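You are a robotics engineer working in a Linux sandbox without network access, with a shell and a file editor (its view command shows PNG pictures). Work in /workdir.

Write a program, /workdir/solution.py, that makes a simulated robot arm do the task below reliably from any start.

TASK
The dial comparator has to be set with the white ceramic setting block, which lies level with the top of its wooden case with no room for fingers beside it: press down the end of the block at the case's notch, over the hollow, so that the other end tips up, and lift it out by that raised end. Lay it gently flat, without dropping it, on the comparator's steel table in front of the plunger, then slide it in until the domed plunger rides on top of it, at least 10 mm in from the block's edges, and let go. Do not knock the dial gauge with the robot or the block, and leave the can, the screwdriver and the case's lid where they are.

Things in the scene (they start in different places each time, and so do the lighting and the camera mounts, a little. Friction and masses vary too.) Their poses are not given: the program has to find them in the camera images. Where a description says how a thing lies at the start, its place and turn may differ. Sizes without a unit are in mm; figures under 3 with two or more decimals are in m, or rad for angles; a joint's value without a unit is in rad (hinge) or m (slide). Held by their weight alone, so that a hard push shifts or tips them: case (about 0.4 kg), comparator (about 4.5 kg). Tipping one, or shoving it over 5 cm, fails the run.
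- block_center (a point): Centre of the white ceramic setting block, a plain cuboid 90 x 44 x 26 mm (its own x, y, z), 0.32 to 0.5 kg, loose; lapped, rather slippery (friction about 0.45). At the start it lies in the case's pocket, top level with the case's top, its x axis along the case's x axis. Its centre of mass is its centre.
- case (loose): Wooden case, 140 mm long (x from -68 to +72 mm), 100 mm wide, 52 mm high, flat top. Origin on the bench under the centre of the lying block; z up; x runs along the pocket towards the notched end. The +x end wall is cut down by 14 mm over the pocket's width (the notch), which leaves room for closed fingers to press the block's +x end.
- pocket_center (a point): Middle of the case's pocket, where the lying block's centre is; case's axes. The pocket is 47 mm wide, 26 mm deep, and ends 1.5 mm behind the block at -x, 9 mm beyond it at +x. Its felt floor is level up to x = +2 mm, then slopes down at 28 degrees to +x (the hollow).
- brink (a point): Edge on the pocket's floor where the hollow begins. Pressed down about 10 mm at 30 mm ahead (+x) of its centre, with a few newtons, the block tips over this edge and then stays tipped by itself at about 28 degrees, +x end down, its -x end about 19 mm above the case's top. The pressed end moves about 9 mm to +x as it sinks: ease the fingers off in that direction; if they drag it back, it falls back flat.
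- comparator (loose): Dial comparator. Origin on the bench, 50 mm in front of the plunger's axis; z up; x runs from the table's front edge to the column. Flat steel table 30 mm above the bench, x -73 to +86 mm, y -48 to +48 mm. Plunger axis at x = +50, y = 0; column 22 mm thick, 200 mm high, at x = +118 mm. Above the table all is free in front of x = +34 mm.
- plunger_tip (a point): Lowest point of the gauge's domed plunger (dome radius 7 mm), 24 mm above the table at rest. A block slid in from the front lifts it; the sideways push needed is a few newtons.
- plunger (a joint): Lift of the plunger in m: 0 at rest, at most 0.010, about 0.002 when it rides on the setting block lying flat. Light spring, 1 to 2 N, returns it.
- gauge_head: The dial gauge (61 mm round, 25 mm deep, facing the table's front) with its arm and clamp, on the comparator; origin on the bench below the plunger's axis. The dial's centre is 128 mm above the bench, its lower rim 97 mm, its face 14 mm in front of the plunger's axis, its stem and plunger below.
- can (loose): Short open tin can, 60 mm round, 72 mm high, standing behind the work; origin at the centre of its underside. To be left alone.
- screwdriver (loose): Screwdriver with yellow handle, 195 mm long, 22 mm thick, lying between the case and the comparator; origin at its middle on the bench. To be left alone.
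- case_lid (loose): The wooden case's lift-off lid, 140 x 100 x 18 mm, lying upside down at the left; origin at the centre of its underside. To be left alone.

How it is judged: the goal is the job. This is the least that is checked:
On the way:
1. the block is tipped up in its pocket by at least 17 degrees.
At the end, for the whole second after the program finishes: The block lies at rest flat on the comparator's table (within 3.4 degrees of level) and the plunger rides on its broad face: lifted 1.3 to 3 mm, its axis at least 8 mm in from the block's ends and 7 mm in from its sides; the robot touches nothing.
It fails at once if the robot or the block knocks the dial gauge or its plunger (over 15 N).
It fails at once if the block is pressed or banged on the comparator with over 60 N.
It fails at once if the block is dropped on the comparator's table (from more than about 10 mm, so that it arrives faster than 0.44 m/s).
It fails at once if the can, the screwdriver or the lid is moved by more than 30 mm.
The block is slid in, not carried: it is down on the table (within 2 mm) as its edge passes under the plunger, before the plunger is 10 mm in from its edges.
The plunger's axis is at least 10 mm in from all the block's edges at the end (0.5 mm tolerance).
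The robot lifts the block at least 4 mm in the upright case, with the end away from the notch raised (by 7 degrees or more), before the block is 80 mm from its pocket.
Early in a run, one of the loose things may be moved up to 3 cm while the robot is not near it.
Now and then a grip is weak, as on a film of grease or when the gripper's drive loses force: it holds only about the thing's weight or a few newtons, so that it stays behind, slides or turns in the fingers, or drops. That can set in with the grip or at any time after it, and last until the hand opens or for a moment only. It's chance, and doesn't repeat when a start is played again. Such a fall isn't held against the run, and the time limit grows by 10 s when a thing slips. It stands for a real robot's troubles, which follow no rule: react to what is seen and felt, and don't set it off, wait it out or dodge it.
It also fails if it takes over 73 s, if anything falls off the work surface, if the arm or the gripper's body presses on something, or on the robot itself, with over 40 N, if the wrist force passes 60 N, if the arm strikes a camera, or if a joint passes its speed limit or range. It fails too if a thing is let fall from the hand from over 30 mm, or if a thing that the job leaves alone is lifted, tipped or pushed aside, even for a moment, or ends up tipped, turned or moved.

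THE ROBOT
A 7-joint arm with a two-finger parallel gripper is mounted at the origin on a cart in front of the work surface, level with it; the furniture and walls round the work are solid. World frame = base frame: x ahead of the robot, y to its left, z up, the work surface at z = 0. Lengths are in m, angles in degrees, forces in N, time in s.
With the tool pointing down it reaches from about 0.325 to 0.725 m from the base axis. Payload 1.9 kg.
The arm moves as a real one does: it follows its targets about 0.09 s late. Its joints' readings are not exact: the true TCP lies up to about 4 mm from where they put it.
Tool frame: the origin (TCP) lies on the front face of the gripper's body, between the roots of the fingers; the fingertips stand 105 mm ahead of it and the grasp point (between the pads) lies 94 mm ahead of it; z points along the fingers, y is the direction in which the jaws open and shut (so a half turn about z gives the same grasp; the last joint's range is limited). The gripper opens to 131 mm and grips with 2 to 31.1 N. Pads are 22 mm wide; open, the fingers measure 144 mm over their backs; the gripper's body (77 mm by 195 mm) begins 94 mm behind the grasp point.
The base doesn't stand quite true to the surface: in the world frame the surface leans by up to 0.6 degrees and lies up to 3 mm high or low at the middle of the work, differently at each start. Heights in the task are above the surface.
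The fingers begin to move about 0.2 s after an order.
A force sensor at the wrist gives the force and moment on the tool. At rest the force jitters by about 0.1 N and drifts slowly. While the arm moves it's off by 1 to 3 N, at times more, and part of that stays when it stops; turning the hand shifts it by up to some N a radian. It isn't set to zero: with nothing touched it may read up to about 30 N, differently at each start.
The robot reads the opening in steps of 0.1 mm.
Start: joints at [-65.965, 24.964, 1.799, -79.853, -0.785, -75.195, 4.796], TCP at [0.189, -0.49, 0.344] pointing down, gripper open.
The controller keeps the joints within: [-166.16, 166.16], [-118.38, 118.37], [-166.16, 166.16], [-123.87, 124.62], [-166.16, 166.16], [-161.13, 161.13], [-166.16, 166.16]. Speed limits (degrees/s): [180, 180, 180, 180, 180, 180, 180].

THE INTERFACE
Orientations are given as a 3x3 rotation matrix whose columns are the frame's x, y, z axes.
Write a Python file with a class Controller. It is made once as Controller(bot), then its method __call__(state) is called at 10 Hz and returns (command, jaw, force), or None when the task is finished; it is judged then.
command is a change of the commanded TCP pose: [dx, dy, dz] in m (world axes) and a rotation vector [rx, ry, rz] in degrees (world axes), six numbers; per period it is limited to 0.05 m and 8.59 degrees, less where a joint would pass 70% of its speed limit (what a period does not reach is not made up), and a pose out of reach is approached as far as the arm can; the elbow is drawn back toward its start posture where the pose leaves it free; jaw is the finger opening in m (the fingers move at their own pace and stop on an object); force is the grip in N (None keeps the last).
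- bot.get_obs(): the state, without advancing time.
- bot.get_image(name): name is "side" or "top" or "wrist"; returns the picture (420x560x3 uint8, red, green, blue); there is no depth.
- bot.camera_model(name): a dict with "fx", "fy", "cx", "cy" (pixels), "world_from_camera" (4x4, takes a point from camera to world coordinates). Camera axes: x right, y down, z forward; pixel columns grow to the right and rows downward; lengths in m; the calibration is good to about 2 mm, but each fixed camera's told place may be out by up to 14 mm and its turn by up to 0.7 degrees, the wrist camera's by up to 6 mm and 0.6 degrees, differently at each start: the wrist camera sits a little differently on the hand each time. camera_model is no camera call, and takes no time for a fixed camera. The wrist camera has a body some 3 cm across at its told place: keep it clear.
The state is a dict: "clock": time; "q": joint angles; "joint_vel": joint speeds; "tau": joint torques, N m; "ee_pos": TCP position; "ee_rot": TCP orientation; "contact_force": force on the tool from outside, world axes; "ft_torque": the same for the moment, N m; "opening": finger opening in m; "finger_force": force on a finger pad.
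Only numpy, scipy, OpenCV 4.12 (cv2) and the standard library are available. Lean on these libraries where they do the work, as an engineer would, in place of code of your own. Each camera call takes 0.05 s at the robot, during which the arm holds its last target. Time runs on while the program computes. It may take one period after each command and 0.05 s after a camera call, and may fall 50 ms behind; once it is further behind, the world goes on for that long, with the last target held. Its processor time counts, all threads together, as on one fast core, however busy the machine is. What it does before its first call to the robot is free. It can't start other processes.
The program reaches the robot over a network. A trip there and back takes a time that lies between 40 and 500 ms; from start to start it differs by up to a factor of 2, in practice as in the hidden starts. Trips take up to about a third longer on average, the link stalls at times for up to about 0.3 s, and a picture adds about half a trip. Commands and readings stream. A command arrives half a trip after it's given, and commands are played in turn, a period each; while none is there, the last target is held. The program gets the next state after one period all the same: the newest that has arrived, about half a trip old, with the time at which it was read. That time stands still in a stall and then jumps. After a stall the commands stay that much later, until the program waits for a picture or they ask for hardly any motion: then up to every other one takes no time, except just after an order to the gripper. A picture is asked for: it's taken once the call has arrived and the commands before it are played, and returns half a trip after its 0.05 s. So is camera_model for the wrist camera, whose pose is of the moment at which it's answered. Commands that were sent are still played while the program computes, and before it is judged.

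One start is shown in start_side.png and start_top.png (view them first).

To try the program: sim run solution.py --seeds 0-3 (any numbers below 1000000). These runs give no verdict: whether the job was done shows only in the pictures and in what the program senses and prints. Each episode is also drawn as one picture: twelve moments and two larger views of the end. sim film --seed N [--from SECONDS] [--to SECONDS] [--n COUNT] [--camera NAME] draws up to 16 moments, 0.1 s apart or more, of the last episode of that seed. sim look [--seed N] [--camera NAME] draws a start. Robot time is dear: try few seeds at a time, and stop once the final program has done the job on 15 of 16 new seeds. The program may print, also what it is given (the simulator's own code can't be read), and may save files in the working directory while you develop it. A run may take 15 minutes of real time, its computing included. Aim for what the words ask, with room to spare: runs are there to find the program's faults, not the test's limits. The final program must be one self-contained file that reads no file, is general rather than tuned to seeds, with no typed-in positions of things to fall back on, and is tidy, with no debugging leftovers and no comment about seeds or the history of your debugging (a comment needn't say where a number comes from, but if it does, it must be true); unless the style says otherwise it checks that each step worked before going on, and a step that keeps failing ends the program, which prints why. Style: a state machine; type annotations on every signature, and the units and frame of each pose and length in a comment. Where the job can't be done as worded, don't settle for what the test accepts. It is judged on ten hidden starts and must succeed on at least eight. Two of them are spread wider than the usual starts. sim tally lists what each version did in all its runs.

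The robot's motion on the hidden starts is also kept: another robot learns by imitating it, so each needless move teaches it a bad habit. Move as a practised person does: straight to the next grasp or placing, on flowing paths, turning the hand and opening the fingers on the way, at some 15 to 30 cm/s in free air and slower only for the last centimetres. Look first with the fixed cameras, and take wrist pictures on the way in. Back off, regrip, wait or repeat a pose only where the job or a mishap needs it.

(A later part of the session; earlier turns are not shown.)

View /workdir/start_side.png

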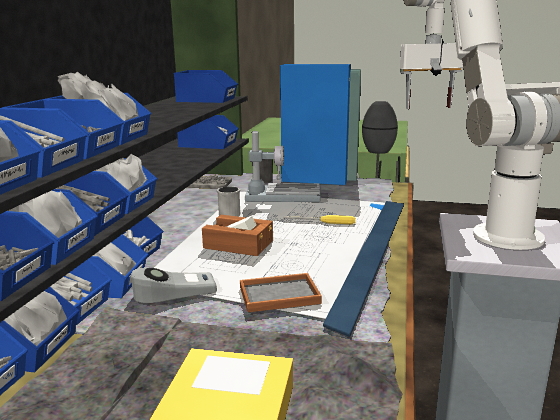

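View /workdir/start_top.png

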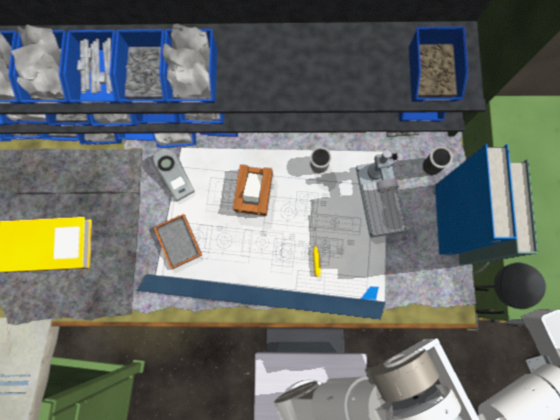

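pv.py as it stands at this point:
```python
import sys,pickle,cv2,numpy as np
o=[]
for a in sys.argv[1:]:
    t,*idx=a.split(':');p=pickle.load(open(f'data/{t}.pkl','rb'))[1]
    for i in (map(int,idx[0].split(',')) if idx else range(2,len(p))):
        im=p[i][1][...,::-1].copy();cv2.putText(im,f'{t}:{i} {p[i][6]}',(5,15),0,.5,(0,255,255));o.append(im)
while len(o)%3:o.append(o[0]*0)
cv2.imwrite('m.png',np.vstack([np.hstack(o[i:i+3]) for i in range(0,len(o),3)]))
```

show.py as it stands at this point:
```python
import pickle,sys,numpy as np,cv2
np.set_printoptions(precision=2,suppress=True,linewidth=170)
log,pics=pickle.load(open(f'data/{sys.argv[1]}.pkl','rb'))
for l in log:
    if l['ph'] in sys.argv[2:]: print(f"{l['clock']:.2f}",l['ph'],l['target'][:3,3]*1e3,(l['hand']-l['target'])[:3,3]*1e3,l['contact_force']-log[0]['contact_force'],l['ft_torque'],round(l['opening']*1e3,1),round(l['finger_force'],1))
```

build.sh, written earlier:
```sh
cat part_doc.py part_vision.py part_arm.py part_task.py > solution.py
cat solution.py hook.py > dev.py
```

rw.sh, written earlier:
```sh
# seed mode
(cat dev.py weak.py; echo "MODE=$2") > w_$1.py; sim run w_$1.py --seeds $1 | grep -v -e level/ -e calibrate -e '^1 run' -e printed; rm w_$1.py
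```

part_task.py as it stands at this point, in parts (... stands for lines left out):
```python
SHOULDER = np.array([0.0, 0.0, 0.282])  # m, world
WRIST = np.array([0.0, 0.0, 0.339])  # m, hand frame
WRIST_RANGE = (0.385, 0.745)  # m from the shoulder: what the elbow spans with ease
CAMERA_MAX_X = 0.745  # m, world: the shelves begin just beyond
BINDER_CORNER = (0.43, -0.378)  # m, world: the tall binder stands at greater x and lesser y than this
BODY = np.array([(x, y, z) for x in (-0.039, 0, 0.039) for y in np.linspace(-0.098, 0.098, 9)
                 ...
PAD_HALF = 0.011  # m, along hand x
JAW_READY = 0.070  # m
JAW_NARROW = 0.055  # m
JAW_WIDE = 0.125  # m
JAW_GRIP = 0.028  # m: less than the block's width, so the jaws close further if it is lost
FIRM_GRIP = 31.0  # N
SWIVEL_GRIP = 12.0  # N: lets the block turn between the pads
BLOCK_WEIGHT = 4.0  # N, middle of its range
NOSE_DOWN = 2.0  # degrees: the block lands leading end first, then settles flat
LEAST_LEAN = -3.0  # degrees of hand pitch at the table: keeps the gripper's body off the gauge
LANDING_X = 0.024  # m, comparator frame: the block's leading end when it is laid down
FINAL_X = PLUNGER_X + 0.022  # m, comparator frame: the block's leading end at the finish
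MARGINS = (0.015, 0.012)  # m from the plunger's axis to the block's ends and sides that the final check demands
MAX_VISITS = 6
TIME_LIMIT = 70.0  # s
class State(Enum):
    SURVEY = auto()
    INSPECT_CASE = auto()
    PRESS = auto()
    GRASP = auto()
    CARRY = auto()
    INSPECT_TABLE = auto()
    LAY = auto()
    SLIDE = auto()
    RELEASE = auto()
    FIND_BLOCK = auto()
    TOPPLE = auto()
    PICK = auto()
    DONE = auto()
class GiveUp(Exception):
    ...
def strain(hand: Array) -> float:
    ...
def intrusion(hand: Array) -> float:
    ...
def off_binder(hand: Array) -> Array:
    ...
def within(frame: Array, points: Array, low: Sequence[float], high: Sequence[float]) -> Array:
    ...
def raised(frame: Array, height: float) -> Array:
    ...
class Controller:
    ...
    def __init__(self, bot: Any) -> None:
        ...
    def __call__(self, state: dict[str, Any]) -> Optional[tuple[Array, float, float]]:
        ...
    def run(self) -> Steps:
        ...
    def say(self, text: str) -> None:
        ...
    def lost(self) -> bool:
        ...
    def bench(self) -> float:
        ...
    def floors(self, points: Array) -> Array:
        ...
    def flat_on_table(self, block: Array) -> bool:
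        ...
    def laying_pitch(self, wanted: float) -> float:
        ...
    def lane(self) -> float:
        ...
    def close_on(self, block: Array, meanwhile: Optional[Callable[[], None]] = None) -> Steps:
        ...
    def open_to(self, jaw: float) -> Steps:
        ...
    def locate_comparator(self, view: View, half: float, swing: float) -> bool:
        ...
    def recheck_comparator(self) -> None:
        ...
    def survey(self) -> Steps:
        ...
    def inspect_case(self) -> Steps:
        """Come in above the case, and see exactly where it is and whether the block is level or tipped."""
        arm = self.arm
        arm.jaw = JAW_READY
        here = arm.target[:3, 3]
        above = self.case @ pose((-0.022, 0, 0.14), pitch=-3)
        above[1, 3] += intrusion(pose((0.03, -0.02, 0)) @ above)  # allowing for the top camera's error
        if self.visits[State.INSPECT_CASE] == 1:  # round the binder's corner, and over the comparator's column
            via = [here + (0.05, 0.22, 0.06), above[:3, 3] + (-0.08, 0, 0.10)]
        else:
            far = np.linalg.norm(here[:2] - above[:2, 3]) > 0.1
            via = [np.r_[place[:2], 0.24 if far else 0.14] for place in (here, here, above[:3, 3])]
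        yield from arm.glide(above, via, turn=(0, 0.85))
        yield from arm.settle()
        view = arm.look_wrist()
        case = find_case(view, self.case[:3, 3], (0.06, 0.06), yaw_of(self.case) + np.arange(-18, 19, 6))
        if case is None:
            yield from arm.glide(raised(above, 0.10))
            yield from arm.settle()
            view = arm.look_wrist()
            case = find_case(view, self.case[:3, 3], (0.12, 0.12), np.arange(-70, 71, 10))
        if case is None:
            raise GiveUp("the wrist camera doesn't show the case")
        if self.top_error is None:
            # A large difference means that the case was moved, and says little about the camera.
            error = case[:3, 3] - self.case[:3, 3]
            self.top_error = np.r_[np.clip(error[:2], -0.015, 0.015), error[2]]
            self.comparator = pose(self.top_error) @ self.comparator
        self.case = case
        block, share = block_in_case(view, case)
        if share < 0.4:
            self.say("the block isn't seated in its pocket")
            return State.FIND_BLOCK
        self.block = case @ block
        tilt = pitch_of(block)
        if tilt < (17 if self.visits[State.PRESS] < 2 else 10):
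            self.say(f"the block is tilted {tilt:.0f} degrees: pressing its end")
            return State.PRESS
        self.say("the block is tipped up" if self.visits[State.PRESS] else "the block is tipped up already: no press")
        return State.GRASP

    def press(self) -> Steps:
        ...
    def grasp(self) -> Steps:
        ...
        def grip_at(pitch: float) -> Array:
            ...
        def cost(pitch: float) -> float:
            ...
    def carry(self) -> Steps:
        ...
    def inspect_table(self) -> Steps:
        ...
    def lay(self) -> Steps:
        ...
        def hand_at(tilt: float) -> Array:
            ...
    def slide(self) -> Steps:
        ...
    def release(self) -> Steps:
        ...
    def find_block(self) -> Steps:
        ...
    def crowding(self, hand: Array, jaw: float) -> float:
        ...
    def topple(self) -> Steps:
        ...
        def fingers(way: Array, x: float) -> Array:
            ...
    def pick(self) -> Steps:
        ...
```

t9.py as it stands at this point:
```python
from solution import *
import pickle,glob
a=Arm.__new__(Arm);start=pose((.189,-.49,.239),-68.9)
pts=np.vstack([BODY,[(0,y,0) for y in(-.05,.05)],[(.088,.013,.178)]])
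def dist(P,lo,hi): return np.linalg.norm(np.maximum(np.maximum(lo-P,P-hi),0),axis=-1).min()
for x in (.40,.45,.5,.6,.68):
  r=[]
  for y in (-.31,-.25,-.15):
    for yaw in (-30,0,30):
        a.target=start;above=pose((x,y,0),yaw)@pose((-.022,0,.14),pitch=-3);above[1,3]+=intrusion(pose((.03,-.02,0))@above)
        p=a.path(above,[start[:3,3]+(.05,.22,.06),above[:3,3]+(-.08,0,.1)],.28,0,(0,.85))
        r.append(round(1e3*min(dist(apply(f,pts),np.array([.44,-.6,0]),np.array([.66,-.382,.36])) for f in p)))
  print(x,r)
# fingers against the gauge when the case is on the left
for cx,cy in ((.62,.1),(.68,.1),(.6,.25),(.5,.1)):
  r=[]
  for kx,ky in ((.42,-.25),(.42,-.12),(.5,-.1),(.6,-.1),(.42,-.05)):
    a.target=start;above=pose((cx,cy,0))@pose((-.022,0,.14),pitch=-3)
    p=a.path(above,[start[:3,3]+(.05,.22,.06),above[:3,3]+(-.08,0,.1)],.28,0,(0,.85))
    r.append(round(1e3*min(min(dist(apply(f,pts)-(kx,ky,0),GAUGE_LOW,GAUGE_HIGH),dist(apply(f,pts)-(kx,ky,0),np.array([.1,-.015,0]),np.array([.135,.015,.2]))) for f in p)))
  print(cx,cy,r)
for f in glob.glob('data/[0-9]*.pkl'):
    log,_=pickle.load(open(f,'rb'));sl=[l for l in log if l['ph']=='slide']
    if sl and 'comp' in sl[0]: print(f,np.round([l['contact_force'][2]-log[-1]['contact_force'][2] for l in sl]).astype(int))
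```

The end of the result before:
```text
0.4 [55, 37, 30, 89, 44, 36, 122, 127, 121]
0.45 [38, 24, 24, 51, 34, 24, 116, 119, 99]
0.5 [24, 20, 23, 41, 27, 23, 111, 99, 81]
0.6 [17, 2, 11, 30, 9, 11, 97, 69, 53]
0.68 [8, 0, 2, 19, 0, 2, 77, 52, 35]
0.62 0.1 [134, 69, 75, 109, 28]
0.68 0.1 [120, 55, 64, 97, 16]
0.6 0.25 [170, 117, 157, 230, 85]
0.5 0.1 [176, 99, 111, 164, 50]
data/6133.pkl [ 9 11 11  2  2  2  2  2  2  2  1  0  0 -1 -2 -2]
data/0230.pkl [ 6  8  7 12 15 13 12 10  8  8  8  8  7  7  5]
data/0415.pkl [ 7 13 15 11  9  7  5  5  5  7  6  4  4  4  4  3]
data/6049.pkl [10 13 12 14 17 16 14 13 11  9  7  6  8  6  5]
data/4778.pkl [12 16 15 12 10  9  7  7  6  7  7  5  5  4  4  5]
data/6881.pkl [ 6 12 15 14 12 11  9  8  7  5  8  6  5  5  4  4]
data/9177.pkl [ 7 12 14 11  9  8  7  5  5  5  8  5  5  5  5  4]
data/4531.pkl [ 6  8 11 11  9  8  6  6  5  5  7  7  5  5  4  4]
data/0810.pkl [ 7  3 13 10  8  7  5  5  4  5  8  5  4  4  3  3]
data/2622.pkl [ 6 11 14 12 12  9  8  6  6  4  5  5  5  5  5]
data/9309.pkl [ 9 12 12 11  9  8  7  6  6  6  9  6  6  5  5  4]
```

```bash
cd /workdir; sed -i 's/\[start\[:3,3\]+(.05,.22,.06),above\[:3,3\]+(-.08,0,.1)\]/[start[:3,3]+(.05,.26,.06),np.array([above[0,3]-.1,max(above[1,3],-.17),.26])]/; /^for f in glob/,$d' t9.py; python3 t9.py
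python3 - <<'E'
s=open('part_task.py').read()
s=s.replace("via = [here + (0.05, 0.22, 0.06), above[:3, 3] + (-0.08, 0, 0.10)]","via = [here + (0.05, 0.26, 0.06), np.array([above[0, 3] - 0.1, max(above[1, 3], -0.17), 0.26])]")
open('part_task.py','w').write(s)
E
sh build.sh; sh rw.sh 15 "('carry',17,99,2)"; sh rw.sh 16 "('lay',4,99,2)"; sh rw.sh 17 "('carry',9,3,7)"; sh rw.sh 18 "('carry',4,99,3)"
```

```text
0.4 [55, 37, 30, 89, 44, 36, 127, 130, 123]
0.45 [38, 24, 24, 51, 34, 24, 123, 127, 112]
0.5 [24, 24, 24, 41, 34, 24, 118, 111, 96]
0.6 [24, 24, 24, 41, 34, 24, 109, 83, 69]
0.68 [24, 24, 25, 41, 34, 25, 92, 67, 51]
0.62 0.1 [151, 81, 87, 109, 40]
0.68 0.1 [136, 71, 76, 99, 27]
0.6 0.25 [181, 133, 173, 235, 100]
0.5 0.1 [192, 112, 111, 164, 58]
seed 15: ran (27.87 s, 0.96 s of it while the program computed)
  peaks (forces smoothed over 0.04 s; joint_speed as a share of its limit): {'wrist_N': 12.48, 'joint_speed': 0.62}
    tag 3105
      0.0 > survey
           find_case [592.7 121.4 -14.3] yaw -17.4 pitch -0.0 y_z 0.00
           find_comparator [ 527.6 -240.9    0. ] yaw 12.0 pitch -0.0 y_z 0.00 1.76
      0.3 > inspect_case
           find_case [584.2 116.1  -5.1] yaw -18.2 pitch 0.0 y_z 0.00
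           block_in_case [ 8.1 -0.1 37.5] yaw 0.3 pitch 28.0 y_z 0.00 1.00
      4.9 s  the block is tipped up already: no press
      4.9 > grasp
           find_comparator [ 505.8 -239.4    0. ] yaw 12.0 pitch -0.0 y_z 0.00 1.59
      6.2 > carry
       WEAK 7.8833
      8.8 s  the block has left the fingers
      8.8 > find_block
           loose_block [ 433.6 -144.    37.8] yaw 13.7 pitch 90.8 y_z 0.01 0.56
     11.4 > pick
     14.0 > carry
     15.7 > inspect_table
           block_in_hand [  5.3  -1.  -21.9] yaw -0.2 pitch 81.0 y_z -0.01 0.63 exp [  4.5   0.  -23.4] yaw -0.0 pitch 80.9 y_z 0.00
           find_comparator [ 498.3 -244.5   -5.1] yaw 10.5 pitch -0.0 y_z 0.00 2.36
           refine_comparator [ 496.2 -245.5   -9.3] yaw 11.2 pitch 0.0 y_z 0.00 1.00
     15.8 > lay
     20.2 > release
           on table [ 457.7 -254.6   32.8] yaw 11.2 pitch -0.0 y_z 0.00 0.54
     21.5 s  the block is short of its place: gripping it afresh
     21.5 > pick
     23.0 > slide
     25.1 > release
           on table [ 523.1 -240.    33.6] yaw 11.6 pitch 0.0 y_z 0.00 0.58
     26.6 s  done: the plunger is 22 mm in from the block's end and 22 mm from its side
seed 15 drawn, picture: /workdir/pics/film_18_15.png
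seed 16: ran (20.12 s, 1.77 s of it while the program computed)
  peaks (forces smoothed over 0.04 s; joint_speed as a share of its limit): {'wrist_N': 26.27, 'joint_speed': 0.25}
    tag 2132
      0.0 > survey
           find_case [ 579.4 -225.3   -9.7] yaw -6.7 pitch -0.0 y_z -0.00
           find_comparator [586.4 206.2   0. ] yaw 28.0 pitch -0.0 y_z 0.00 1.78
      0.5 > inspect_case
           find_case [ 582.4 -206.5    0.8] yaw -6.1 pitch 0.0 y_z -0.00
           block_in_case [ 8.   0.2 37.5] yaw 0.1 pitch 28.0 y_z 0.00 1.00
      3.4 s  the block is tipped up already: no press
      3.4 > grasp
           find_comparator [581.5 190.    0. ] yaw 28.0 pitch -0.0 y_z 0.00 1.77
      4.7 > carry
      7.1 > inspect_table
           block_in_hand [ 32.1   0.5 -12.3] yaw -0.1 pitch 18.9 y_z -0.00 0.57 exp [ 32.9   0.  -10.8] yaw -0.0 pitch 16.0 y_z 0.00
           find_comparator [587.3 202.    0.8] yaw 28.0 pitch -0.0 y_z 0.00 1.65
           refine_comparator [583.9 200.6  -0.7] yaw 27.8 pitch -0.0 y_z -0.00 1.00
      7.2 > lay
       WEAK 7.7917
      8.5 s  the block has left the fingers
      8.5 > find_block
           loose_block [572.5 183.1  41. ] yaw 16.1 pitch 0.0 y_z 0.00 0.59
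     11.1 > pick
     14.5 > slide
     17.2 > release
           on table [606.2 212.8  41.9] yaw 28.2 pitch -0.0 y_z -0.00 0.49
     18.8 s  done: the plunger is 20 mm in from the block's end and 21 mm from its side
seed 16 drawn, picture: /workdir/pics/film_19_16.png
seed 17: ran (22.42 s, 0.36 s of it while the program computed)
  peaks (forces smoothed over 0.04 s; joint_speed as a share of its limit): {'wrist_N': 7.63, 'joint_speed': 0.36}
    tag 7532
      0.0 > survey
           find_case [635.8 134.9 -10.2] yaw -4.7 pitch -0.0 y_z 0.00
           find_comparator [ 506.6 -251.5    0. ] yaw 8.0 pitch -0.0 y_z 0.00 1.48
      0.5 > inspect_case
           find_case [642.9 128.   -1.6] yaw -5.4 pitch 0.0 y_z 0.00
           block_in_case [ 7.9 -0.1 37.6] yaw 0.1 pitch 28.0 y_z 0.00 1.00
      5.1 s  the block is tipped up already: no press
      5.1 > grasp
           find_comparator [ 509.1 -269.3    0. ] yaw 8.0 pitch -0.0 y_z 0.00 1.62
      6.5 > carry
       WEAK 7.3917
      9.1 > inspect_table
           block_in_hand [-13.8   0.2 -44.4] yaw -0.1 pitch 93.5 y_z -0.00 0.64 exp [ 32.9   0.  -11.4] yaw -0.0 pitch 16.0 y_z 0.00
      9.2 s  the block has turned 78 degrees in the fingers
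           find_comparator [ 524.7 -280.4   -1.6] yaw 6.5 pitch -0.0 y_z 0.00 2.60
           refine_comparator [ 518.5 -281.5   -4.7] yaw 5.9 pitch 0.0 y_z 0.00 1.00
      9.2 > lay
     14.3 > release
           on table [ 462.9 -281.    37.3] yaw 6.2 pitch 0.0 y_z 0.00 0.58
     15.6 s  the block is short of its place: gripping it afresh
     15.6 > pick
     17.1 > slide
     19.6 > release
           on table [ 545.1 -270.1   37.9] yaw 6.8 pitch -0.0 y_z 0.00 0.65
     21.1 s  done: the plunger is 23 mm in from the block's end and 13 mm from its side
seed 17 drawn, picture: /workdir/pics/film_20_17.png
seed 18: ran (16.44 s, 1.62 s of it while the program computed)
  peaks (forces smoothed over 0.04 s; joint_speed as a share of its limit): {'wrist_N': 4.24, 'joint_speed': 0.28}
    tag 0556
      0.0 > survey
           find_case [ 601.2 -163.9   -9.5] yaw -18.2 pitch -0.0 y_z -0.00
           find_comparator [485.3 233.9   0. ] yaw 24.0 pitch -0.0 y_z 0.00 1.83
      0.4 > inspect_case
           find_case [ 592.7 -170.7   -1.3] yaw -16.8 pitch -0.0 y_z -0.00
           block_in_case [ 8.1  0.  37.5] yaw 0.1 pitch 28.0 y_z 0.00 0.88
      3.9 s  the block is tipped up already: no press
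      3.9 > grasp
           find_comparator [492.  263.1   0. ] yaw 24.0 pitch -0.0 y_z 0.00 1.82
      5.2 > carry
       WEAK 5.5583
      5.9 s  the block has left the fingers
      5.9 > inspect_case
           find_case [ 592.3 -170.5   -1.1] yaw -16.9 pitch -0.0 y_z 0.00
           block_in_case [-1.8 -0.5 39. ] yaw 0.1 pitch -0.0 y_z 0.00 0.00
      6.9 s  the block isn't seated in its pocket
      6.9 > find_block
           loose_block [ 563.3 -160.7   94.1] yaw 155.6 pitch 90.0 y_z -0.00 0.42
      8.9 > pick
     11.5 s  the fingers missed the block
     11.9 > find_block
           loose_block [608.  -97.9  26.3] yaw 163.3 pitch 11.9 y_z -0.14 0.25
     14.3 > pick
     14.3 s  stopped in PICK: there is no room for the fingers where the block lies
seed 18 drawn, picture: /workdir/pics/film_21_18.png
```

```bash
cd /workdir; python3 pv.py 0556:4,5,6,7,8 7532:4,5,6 3105:4,5,6 2132:4; python3 show.py 0556 pick | head -40; python3 show.py 7532 lay; sim film --seed 18 --from 5.5 --to 13 --n 12
```

View /workdir/m.png

```text
8.81 pick [ 571.26 -107.12  199.1 ] [0.   1.97 0.84] [ 0.48 -0.36 -0.31] [-0.01  0.12  0.65] 125.0 0.0
9.74 pick [ 571.26 -112.71  196.7 ] [0.29 7.91 3.12] [-0.16 -0.69  0.07] [-0.02  0.14  0.65] 125.0 0.0
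9.84 pick [ 571.26 -120.63  193.3 ] [ 0.94 15.42  6.14] [0.26 0.16 0.27] [-0.01  0.12  0.64] 125.0 0.0
9.93 pick [ 571.25 -128.82  189.78] [ 1.05 20.38  8.33] [ 1.2  -0.16  1.  ] [0.01 0.1  0.65] 120.3 0.0
10.04 pick [ 571.24 -136.38  186.5 ] [ 0.78 19.46  7.99] [ 1.59 -0.63  0.19] [-0.01  0.09  0.62] 100.0 0.0
10.14 pick [ 571.22 -143.6   183.28] [ 0.69 18.19  7.1 ] [-0.43 -0.23  1.16] [0.   0.06 0.62] 78.8 0.0
10.24 pick [ 571.16 -150.81  179.83] [ 0.81 17.64  6.68] [ 0.48 -0.13 -0.41] [0.01 0.05 0.61] 71.1 0.0
10.34 pick [ 570.94 -157.9   175.36] [ 1.09 17.4   7.62] [-1.06 -0.28 -0.03] [0.02 0.02 0.59] 70.1 0.0
10.43 pick [ 570.13 -162.21  168.37] [ 1.92 15.14 11.35] [ 0.18 -0.32  0.44] [ 0.04 -0.02  0.56] 70.0 0.0
10.54 pick [ 568.3  -162.81  156.33] [ 3.45  7.39 18.81] [ 0.66 -0.08  0.66] [ 0.03 -0.03  0.54] 70.0 0.0
10.64 pick [ 565.82 -161.88  140.77] [ 5.1   0.46 27.84] [-0.54  0.38  0.29] [ 0.02 -0.06  0.53] 70.0 0.0
10.74 pick [ 563.71 -160.93  127.57] [ 6.15 -2.48 30.9 ] [ 0.09 -0.44  1.6 ] [ 0.04 -0.08  0.5 ] 70.0 0.0
10.83 pick [ 562.54 -160.39  120.29] [ 4.93 -2.   23.7 ] [ 0.95 -0.14 -0.13] [ 0.05 -0.1   0.49] 70.0 0.0
10.93 pick [ 562.2  -160.24  118.17] [ 2.94 -0.43 13.23] [ 0.9  -0.36 -1.11] [ 0.05 -0.1   0.49] 70.0 0.0
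11.03 pick [ 562.2  -160.24  118.17] [ 0.87 -0.08  4.12] [ 0.86 -0.59 -1.02] [ 0.04 -0.1   0.48] 70.0 0.0
11.13 pick [ 562.2  -160.24  118.17] [0.42 0.45 0.51] [ 0.21 -0.21 -0.37] [ 0.05 -0.1   0.48] 70.0 0.0
11.24 pick [ 562.2  -160.24  118.17] [ 0.48  0.18 -0.03] [ 0.01 -0.38  0.17] [ 0.03 -0.09  0.49] 70.0 0.0
11.33 pick [ 562.2  -160.24  118.17] [ 0.53  0.78 -0.36] [-0.09 -0.41  0.29] [ 0.05 -0.1   0.49] 66.5 0.0
11.44 pick [ 562.2  -160.24  118.17] [ 0.52  0.94 -0.47] [-0.01 -0.29  0.26] [ 0.05 -0.09  0.49] 46.7 0.0
11.54 pick [ 562.2  -160.24  118.17] [ 0.43  0.61 -0.31] [-0.06 -0.16  0.18] [ 0.04 -0.1   0.49] 31.0 0.0
11.63 pick [ 562.2  -160.24  118.17] [ 0.42  0.6  -0.24] [-0.03 -0.31  0.26] [ 0.04 -0.09  0.5 ] 28.4 0.0
11.74 pick [ 562.2  -160.24  118.17] [ 0.4   0.51 -0.2 ] [ 0.   -0.16  0.03] [ 0.04 -0.1   0.49] 28.0 0.0
11.83 pick [ 562.2  -160.24  118.17] [ 0.38  0.49 -0.16] [-0.03 -0.27  0.06] [ 0.05 -0.1   0.49] 31.5 0.0
14.18 pick [ 562.   -100.44  199.07] [0. 0. 0.] [-0.17 -0.56 -0.35] [0.01 0.12 0.66] 125.0 0.0
9.08 lay [ 432.59 -228.56  124.41] [-1.75  1.28  0.04] [ 0.09 -0.36 -4.7 ] [0.21 1.1  0.87] 43.4 31.0
9.47 lay [ 437.94 -232.48  124.3 ] [-7.22  4.91 -0.69] [-0.38 -0.12 -4.54] [0.14 1.13 0.85] 43.4 31.0
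9.57 lay [ 445.45 -238.    124.13] [-13.03  10.05  -0.64] [-0.41 -0.21 -4.27] [0.2  1.14 0.87] 43.4 31.0
9.67 lay [ 453.02 -243.56  123.95] [-16.19  11.82  -0.58] [-1.3  -1.35 -4.89] [0.12 1.21 0.85] 43.4 31.0
9.77 lay [ 460.5  -249.06  123.76] [-15.88  11.84  -0.11] [-0.25 -0.01 -4.69] [0.14 1.11 0.85] 43.4 31.0
9.87 lay [ 469.38 -255.58  123.5 ] [-17.8   12.69  -0.69] [-0.24 -0.68 -4.44] [0.13 1.19 0.83] 43.4 31.0
9.97 lay [ 480.7  -263.89  123.1 ] [-22.39  15.52  -0.89] [-0.22 -0.92 -4.61] [0.14 1.3  0.84] 43.4 31.0
10.06 lay [ 490.8  -271.3   122.59] [-24.55  16.82   0.16] [-0.61  1.7  -4.92] [0.21 1.19 0.86] 43.4 31.0
10.17 lay [ 496.09 -275.19  122.06] [-20.56  11.51  -0.54] [-0.96  0.86 -4.66] [0.22 1.27 0.86] 43.4 31.0
10.27 lay [ 496.75 -275.68  121.79] [-10.65   3.71  -0.95] [ 0.27 -0.3  -4.4 ] [0.07 1.35 0.8 ] 43.4 31.0
10.37 lay [ 496.75 -275.68  121.79] [-1.86  0.2  -0.7 ] [ 0.51 -1.57 -3.47] [0.11 1.21 0.8 ] 43.4 31.0
10.46 lay [ 496.75 -275.68  121.06] [-0.61  0.16 -0.93] [-0.09 -0.32 -5.22] [0.17 1.32 0.86] 43.4 31.0
10.57 lay [ 496.75 -275.68  119.29] [-0.42 -0.29  1.22] [ 0.31 -0.64 -4.45] [0.11 1.31 0.82] 43.7 12.0
10.66 lay [ 496.75 -275.68  117.53] [-0.58 -0.39  2.8 ] [-0.29 -0.57 -4.52] [0.13 1.34 0.84] 43.7 12.0
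10.77 lay [ 496.75 -275.68  116.79] [ 0.1  -0.49  2.32] [ 0.12  0.07 -4.43] [0.16 1.28 0.84] 43.7 12.0
10.86 lay [ 496.75 -275.68  116.79] [ 0.26 -0.9   0.8 ] [ 0.1  -0.59 -4.84] [0.14 1.3  0.83] 43.7 12.0
10.97 lay [ 491.71 -276.2   115.5 ] [ 4.78 -0.    0.41] [-0.14  0.01 -4.7 ] [0.17 1.34 0.85] 43.7 12.0
11.07 lay [ 486.74 -276.72  113.94] [9.87 0.45 1.85] [ 0.33 -0.16 -4.33] [0.14 1.28 0.84] 43.7 12.0
11.17 lay [ 481.85 -277.22  112.13] [11.66  1.4   2.38] [ 0.99  0.3  -4.63] [0.21 1.18 0.87] 43.7 12.0
11.27 lay [ 477.07 -277.72  110.05] [9.98 0.48 2.57] [-0.67  0.43 -4.21] [0.26 1.16 0.88] 43.7 12.0
11.37 lay [ 472.4  -278.2   107.73] [11.26 -0.03  4.52] [ 0.72 -0.85 -2.7 ] [0.25 0.88 0.85] 43.7 12.0
11.47 lay [ 467.86 -278.67  105.17] [11.65 -0.27  5.99] [0.08 0.08 0.69] [0.37 0.64 0.89] 43.7 12.0
11.57 lay [ 463.46 -279.13  102.82] [11.06 -0.83  6.55] [-2.45  0.2   4.73] [0.46 0.54 0.94] 43.7 12.0
11.67 lay [ 459.21 -279.57  100.61] [10.34 -1.54  6.55] [-3.96 -0.75  7.17] [0.46 0.52 0.95] 43.8 12.1
11.76 lay [ 455.12 -279.99   96.84] [ 9.88 -2.08  7.82] [-2.88  0.4   5.6 ] [0.32 0.65 0.91] 43.8 12.0
11.86 lay [ 451.21 -280.4    92.85] [ 9.07 -2.2   8.91] [-2.07 -0.59  4.  ] [0.17 0.76 0.82] 43.8 12.0
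11.97 lay [ 447.49 -280.78   88.99] [ 8.5  -1.88  9.3 ] [-1.47 -0.9   2.65] [0.06 0.82 0.75] 43.8 12.0
12.07 lay [ 443.95 -281.15   85.14] [ 7.8  -0.64  8.01] [-0.72 -2.02  0.86] [0.05 0.88 0.74] 43.8 12.0
12.17 lay [ 440.63 -281.49   81.11] [7.31 0.08 7.63] [-1.12 -1.15 -0.03] [0.07 0.91 0.76] 43.8 12.0
12.27 lay [ 437.52 -281.81   76.91] [6.9  0.35 7.83] [-1.33  0.22 -0.5 ] [0.11 0.95 0.78] 43.8 12.0
12.36 lay [ 434.63 -282.11   72.56] [6.75 0.48 8.54] [-0.56 -1.37 -0.64] [0.13 0.95 0.79] 43.8 12.0
12.47 lay [ 431.97 -282.39   68.05] [6.01 0.47 8.54] [-0.96 -0.47 -0.36] [0.16 0.97 0.81] 43.8 12.0
12.56 lay [ 429.55 -282.64   63.42] [5.76 0.47 9.25] [-1.66  0.07 -0.46] [0.19 0.99 0.84] 43.8 12.0
12.67 lay [ 427.37 -282.86   58.66] [5.03 0.39 9.21] [-0.94 -0.49 -0.61] [0.2  1.   0.86] 43.8 12.0
12.77 lay [ 427.37 -282.86   58.66] [2.59 0.1  4.63] [-0.65 -0.27 -0.89] [0.23 1.01 0.86] 43.8 12.0
12.86 lay [ 426.94 -282.91   57.35] [ 0.97 -0.06  1.65] [ 0.42  0.2  -1.78] [0.24 0.97 0.88] 43.8 12.0
12.96 lay [ 426.5  -282.96   56.03] [ 0.59 -0.1   1.11] [-0.89  0.02 -1.48] [0.21 1.04 0.87] 43.8 12.0
13.07 lay [ 426.07 -283.     54.72] [ 1.44 -0.13  2.14] [-0.52 -0.4  -1.03] [0.23 0.98 0.86] 43.8 12.0
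13.17 lay [ 425.63 -283.05   53.4 ] [ 1.29 -0.1   2.12] [-0.6  -0.25 -1.09] [0.23 0.97 0.86] 43.8 12.0
13.27 lay [ 425.2  -283.09   52.09] [ 1.17 -0.11  2.02] [-0.41 -0.22 -1.41] [0.24 0.94 0.87] 43.8 12.0
13.36 lay [ 424.76 -283.14   50.78] [ 1.09 -0.12  2.08] [-0.13 -0.08 -2.06] [0.27 0.91 0.9 ] 43.8 12.0
13.47 lay [ 424.33 -283.18   49.46] [ 0.98 -0.18  1.94] [ 0.26 -0.21 -1.44] [0.3  0.85 0.91] 43.8 12.0
13.57 lay [ 423.89 -283.23   48.15] [ 0.9  -0.23  1.92] [ 0.16  0.04 -1.63] [0.32 0.82 0.93] 43.8 12.0
13.67 lay [ 423.46 -283.27   46.83] [ 0.81 -0.35  1.9 ] [ 0.41  0.47 -1.87] [0.32 0.82 0.91] 43.8 12.0
13.76 lay [ 423.02 -283.32   45.52] [ 0.86 -0.36  2.02] [ 0.45  0.25 -2.2 ] [0.33 0.81 0.92] 43.8 12.0
13.86 lay [ 422.59 -283.36   44.21] [ 0.82 -0.42  2.01] [ 0.25  0.18 -2.37] [0.32 0.82 0.93] 43.8 12.0
13.97 lay [ 422.15 -283.41   42.89] [ 0.77 -0.5   1.92] [ 0.51  0.28 -1.9 ] [0.32 0.81 0.91] 43.8 12.0
14.06 lay [ 422.15 -283.41   41.89] [ 0.64 -0.54  2.4 ] [-1.57  1.11  3.21] [0.56 0.61 1.05] 43.8 12.0
14.16 lay [ 422.15 -283.41   40.89] [ 0.09 -0.76  2.34] [-2.17  1.42  4.76] [0.6  0.59 1.09] 43.8 12.0
picture: /workdir/pics/part_2_18.png
```

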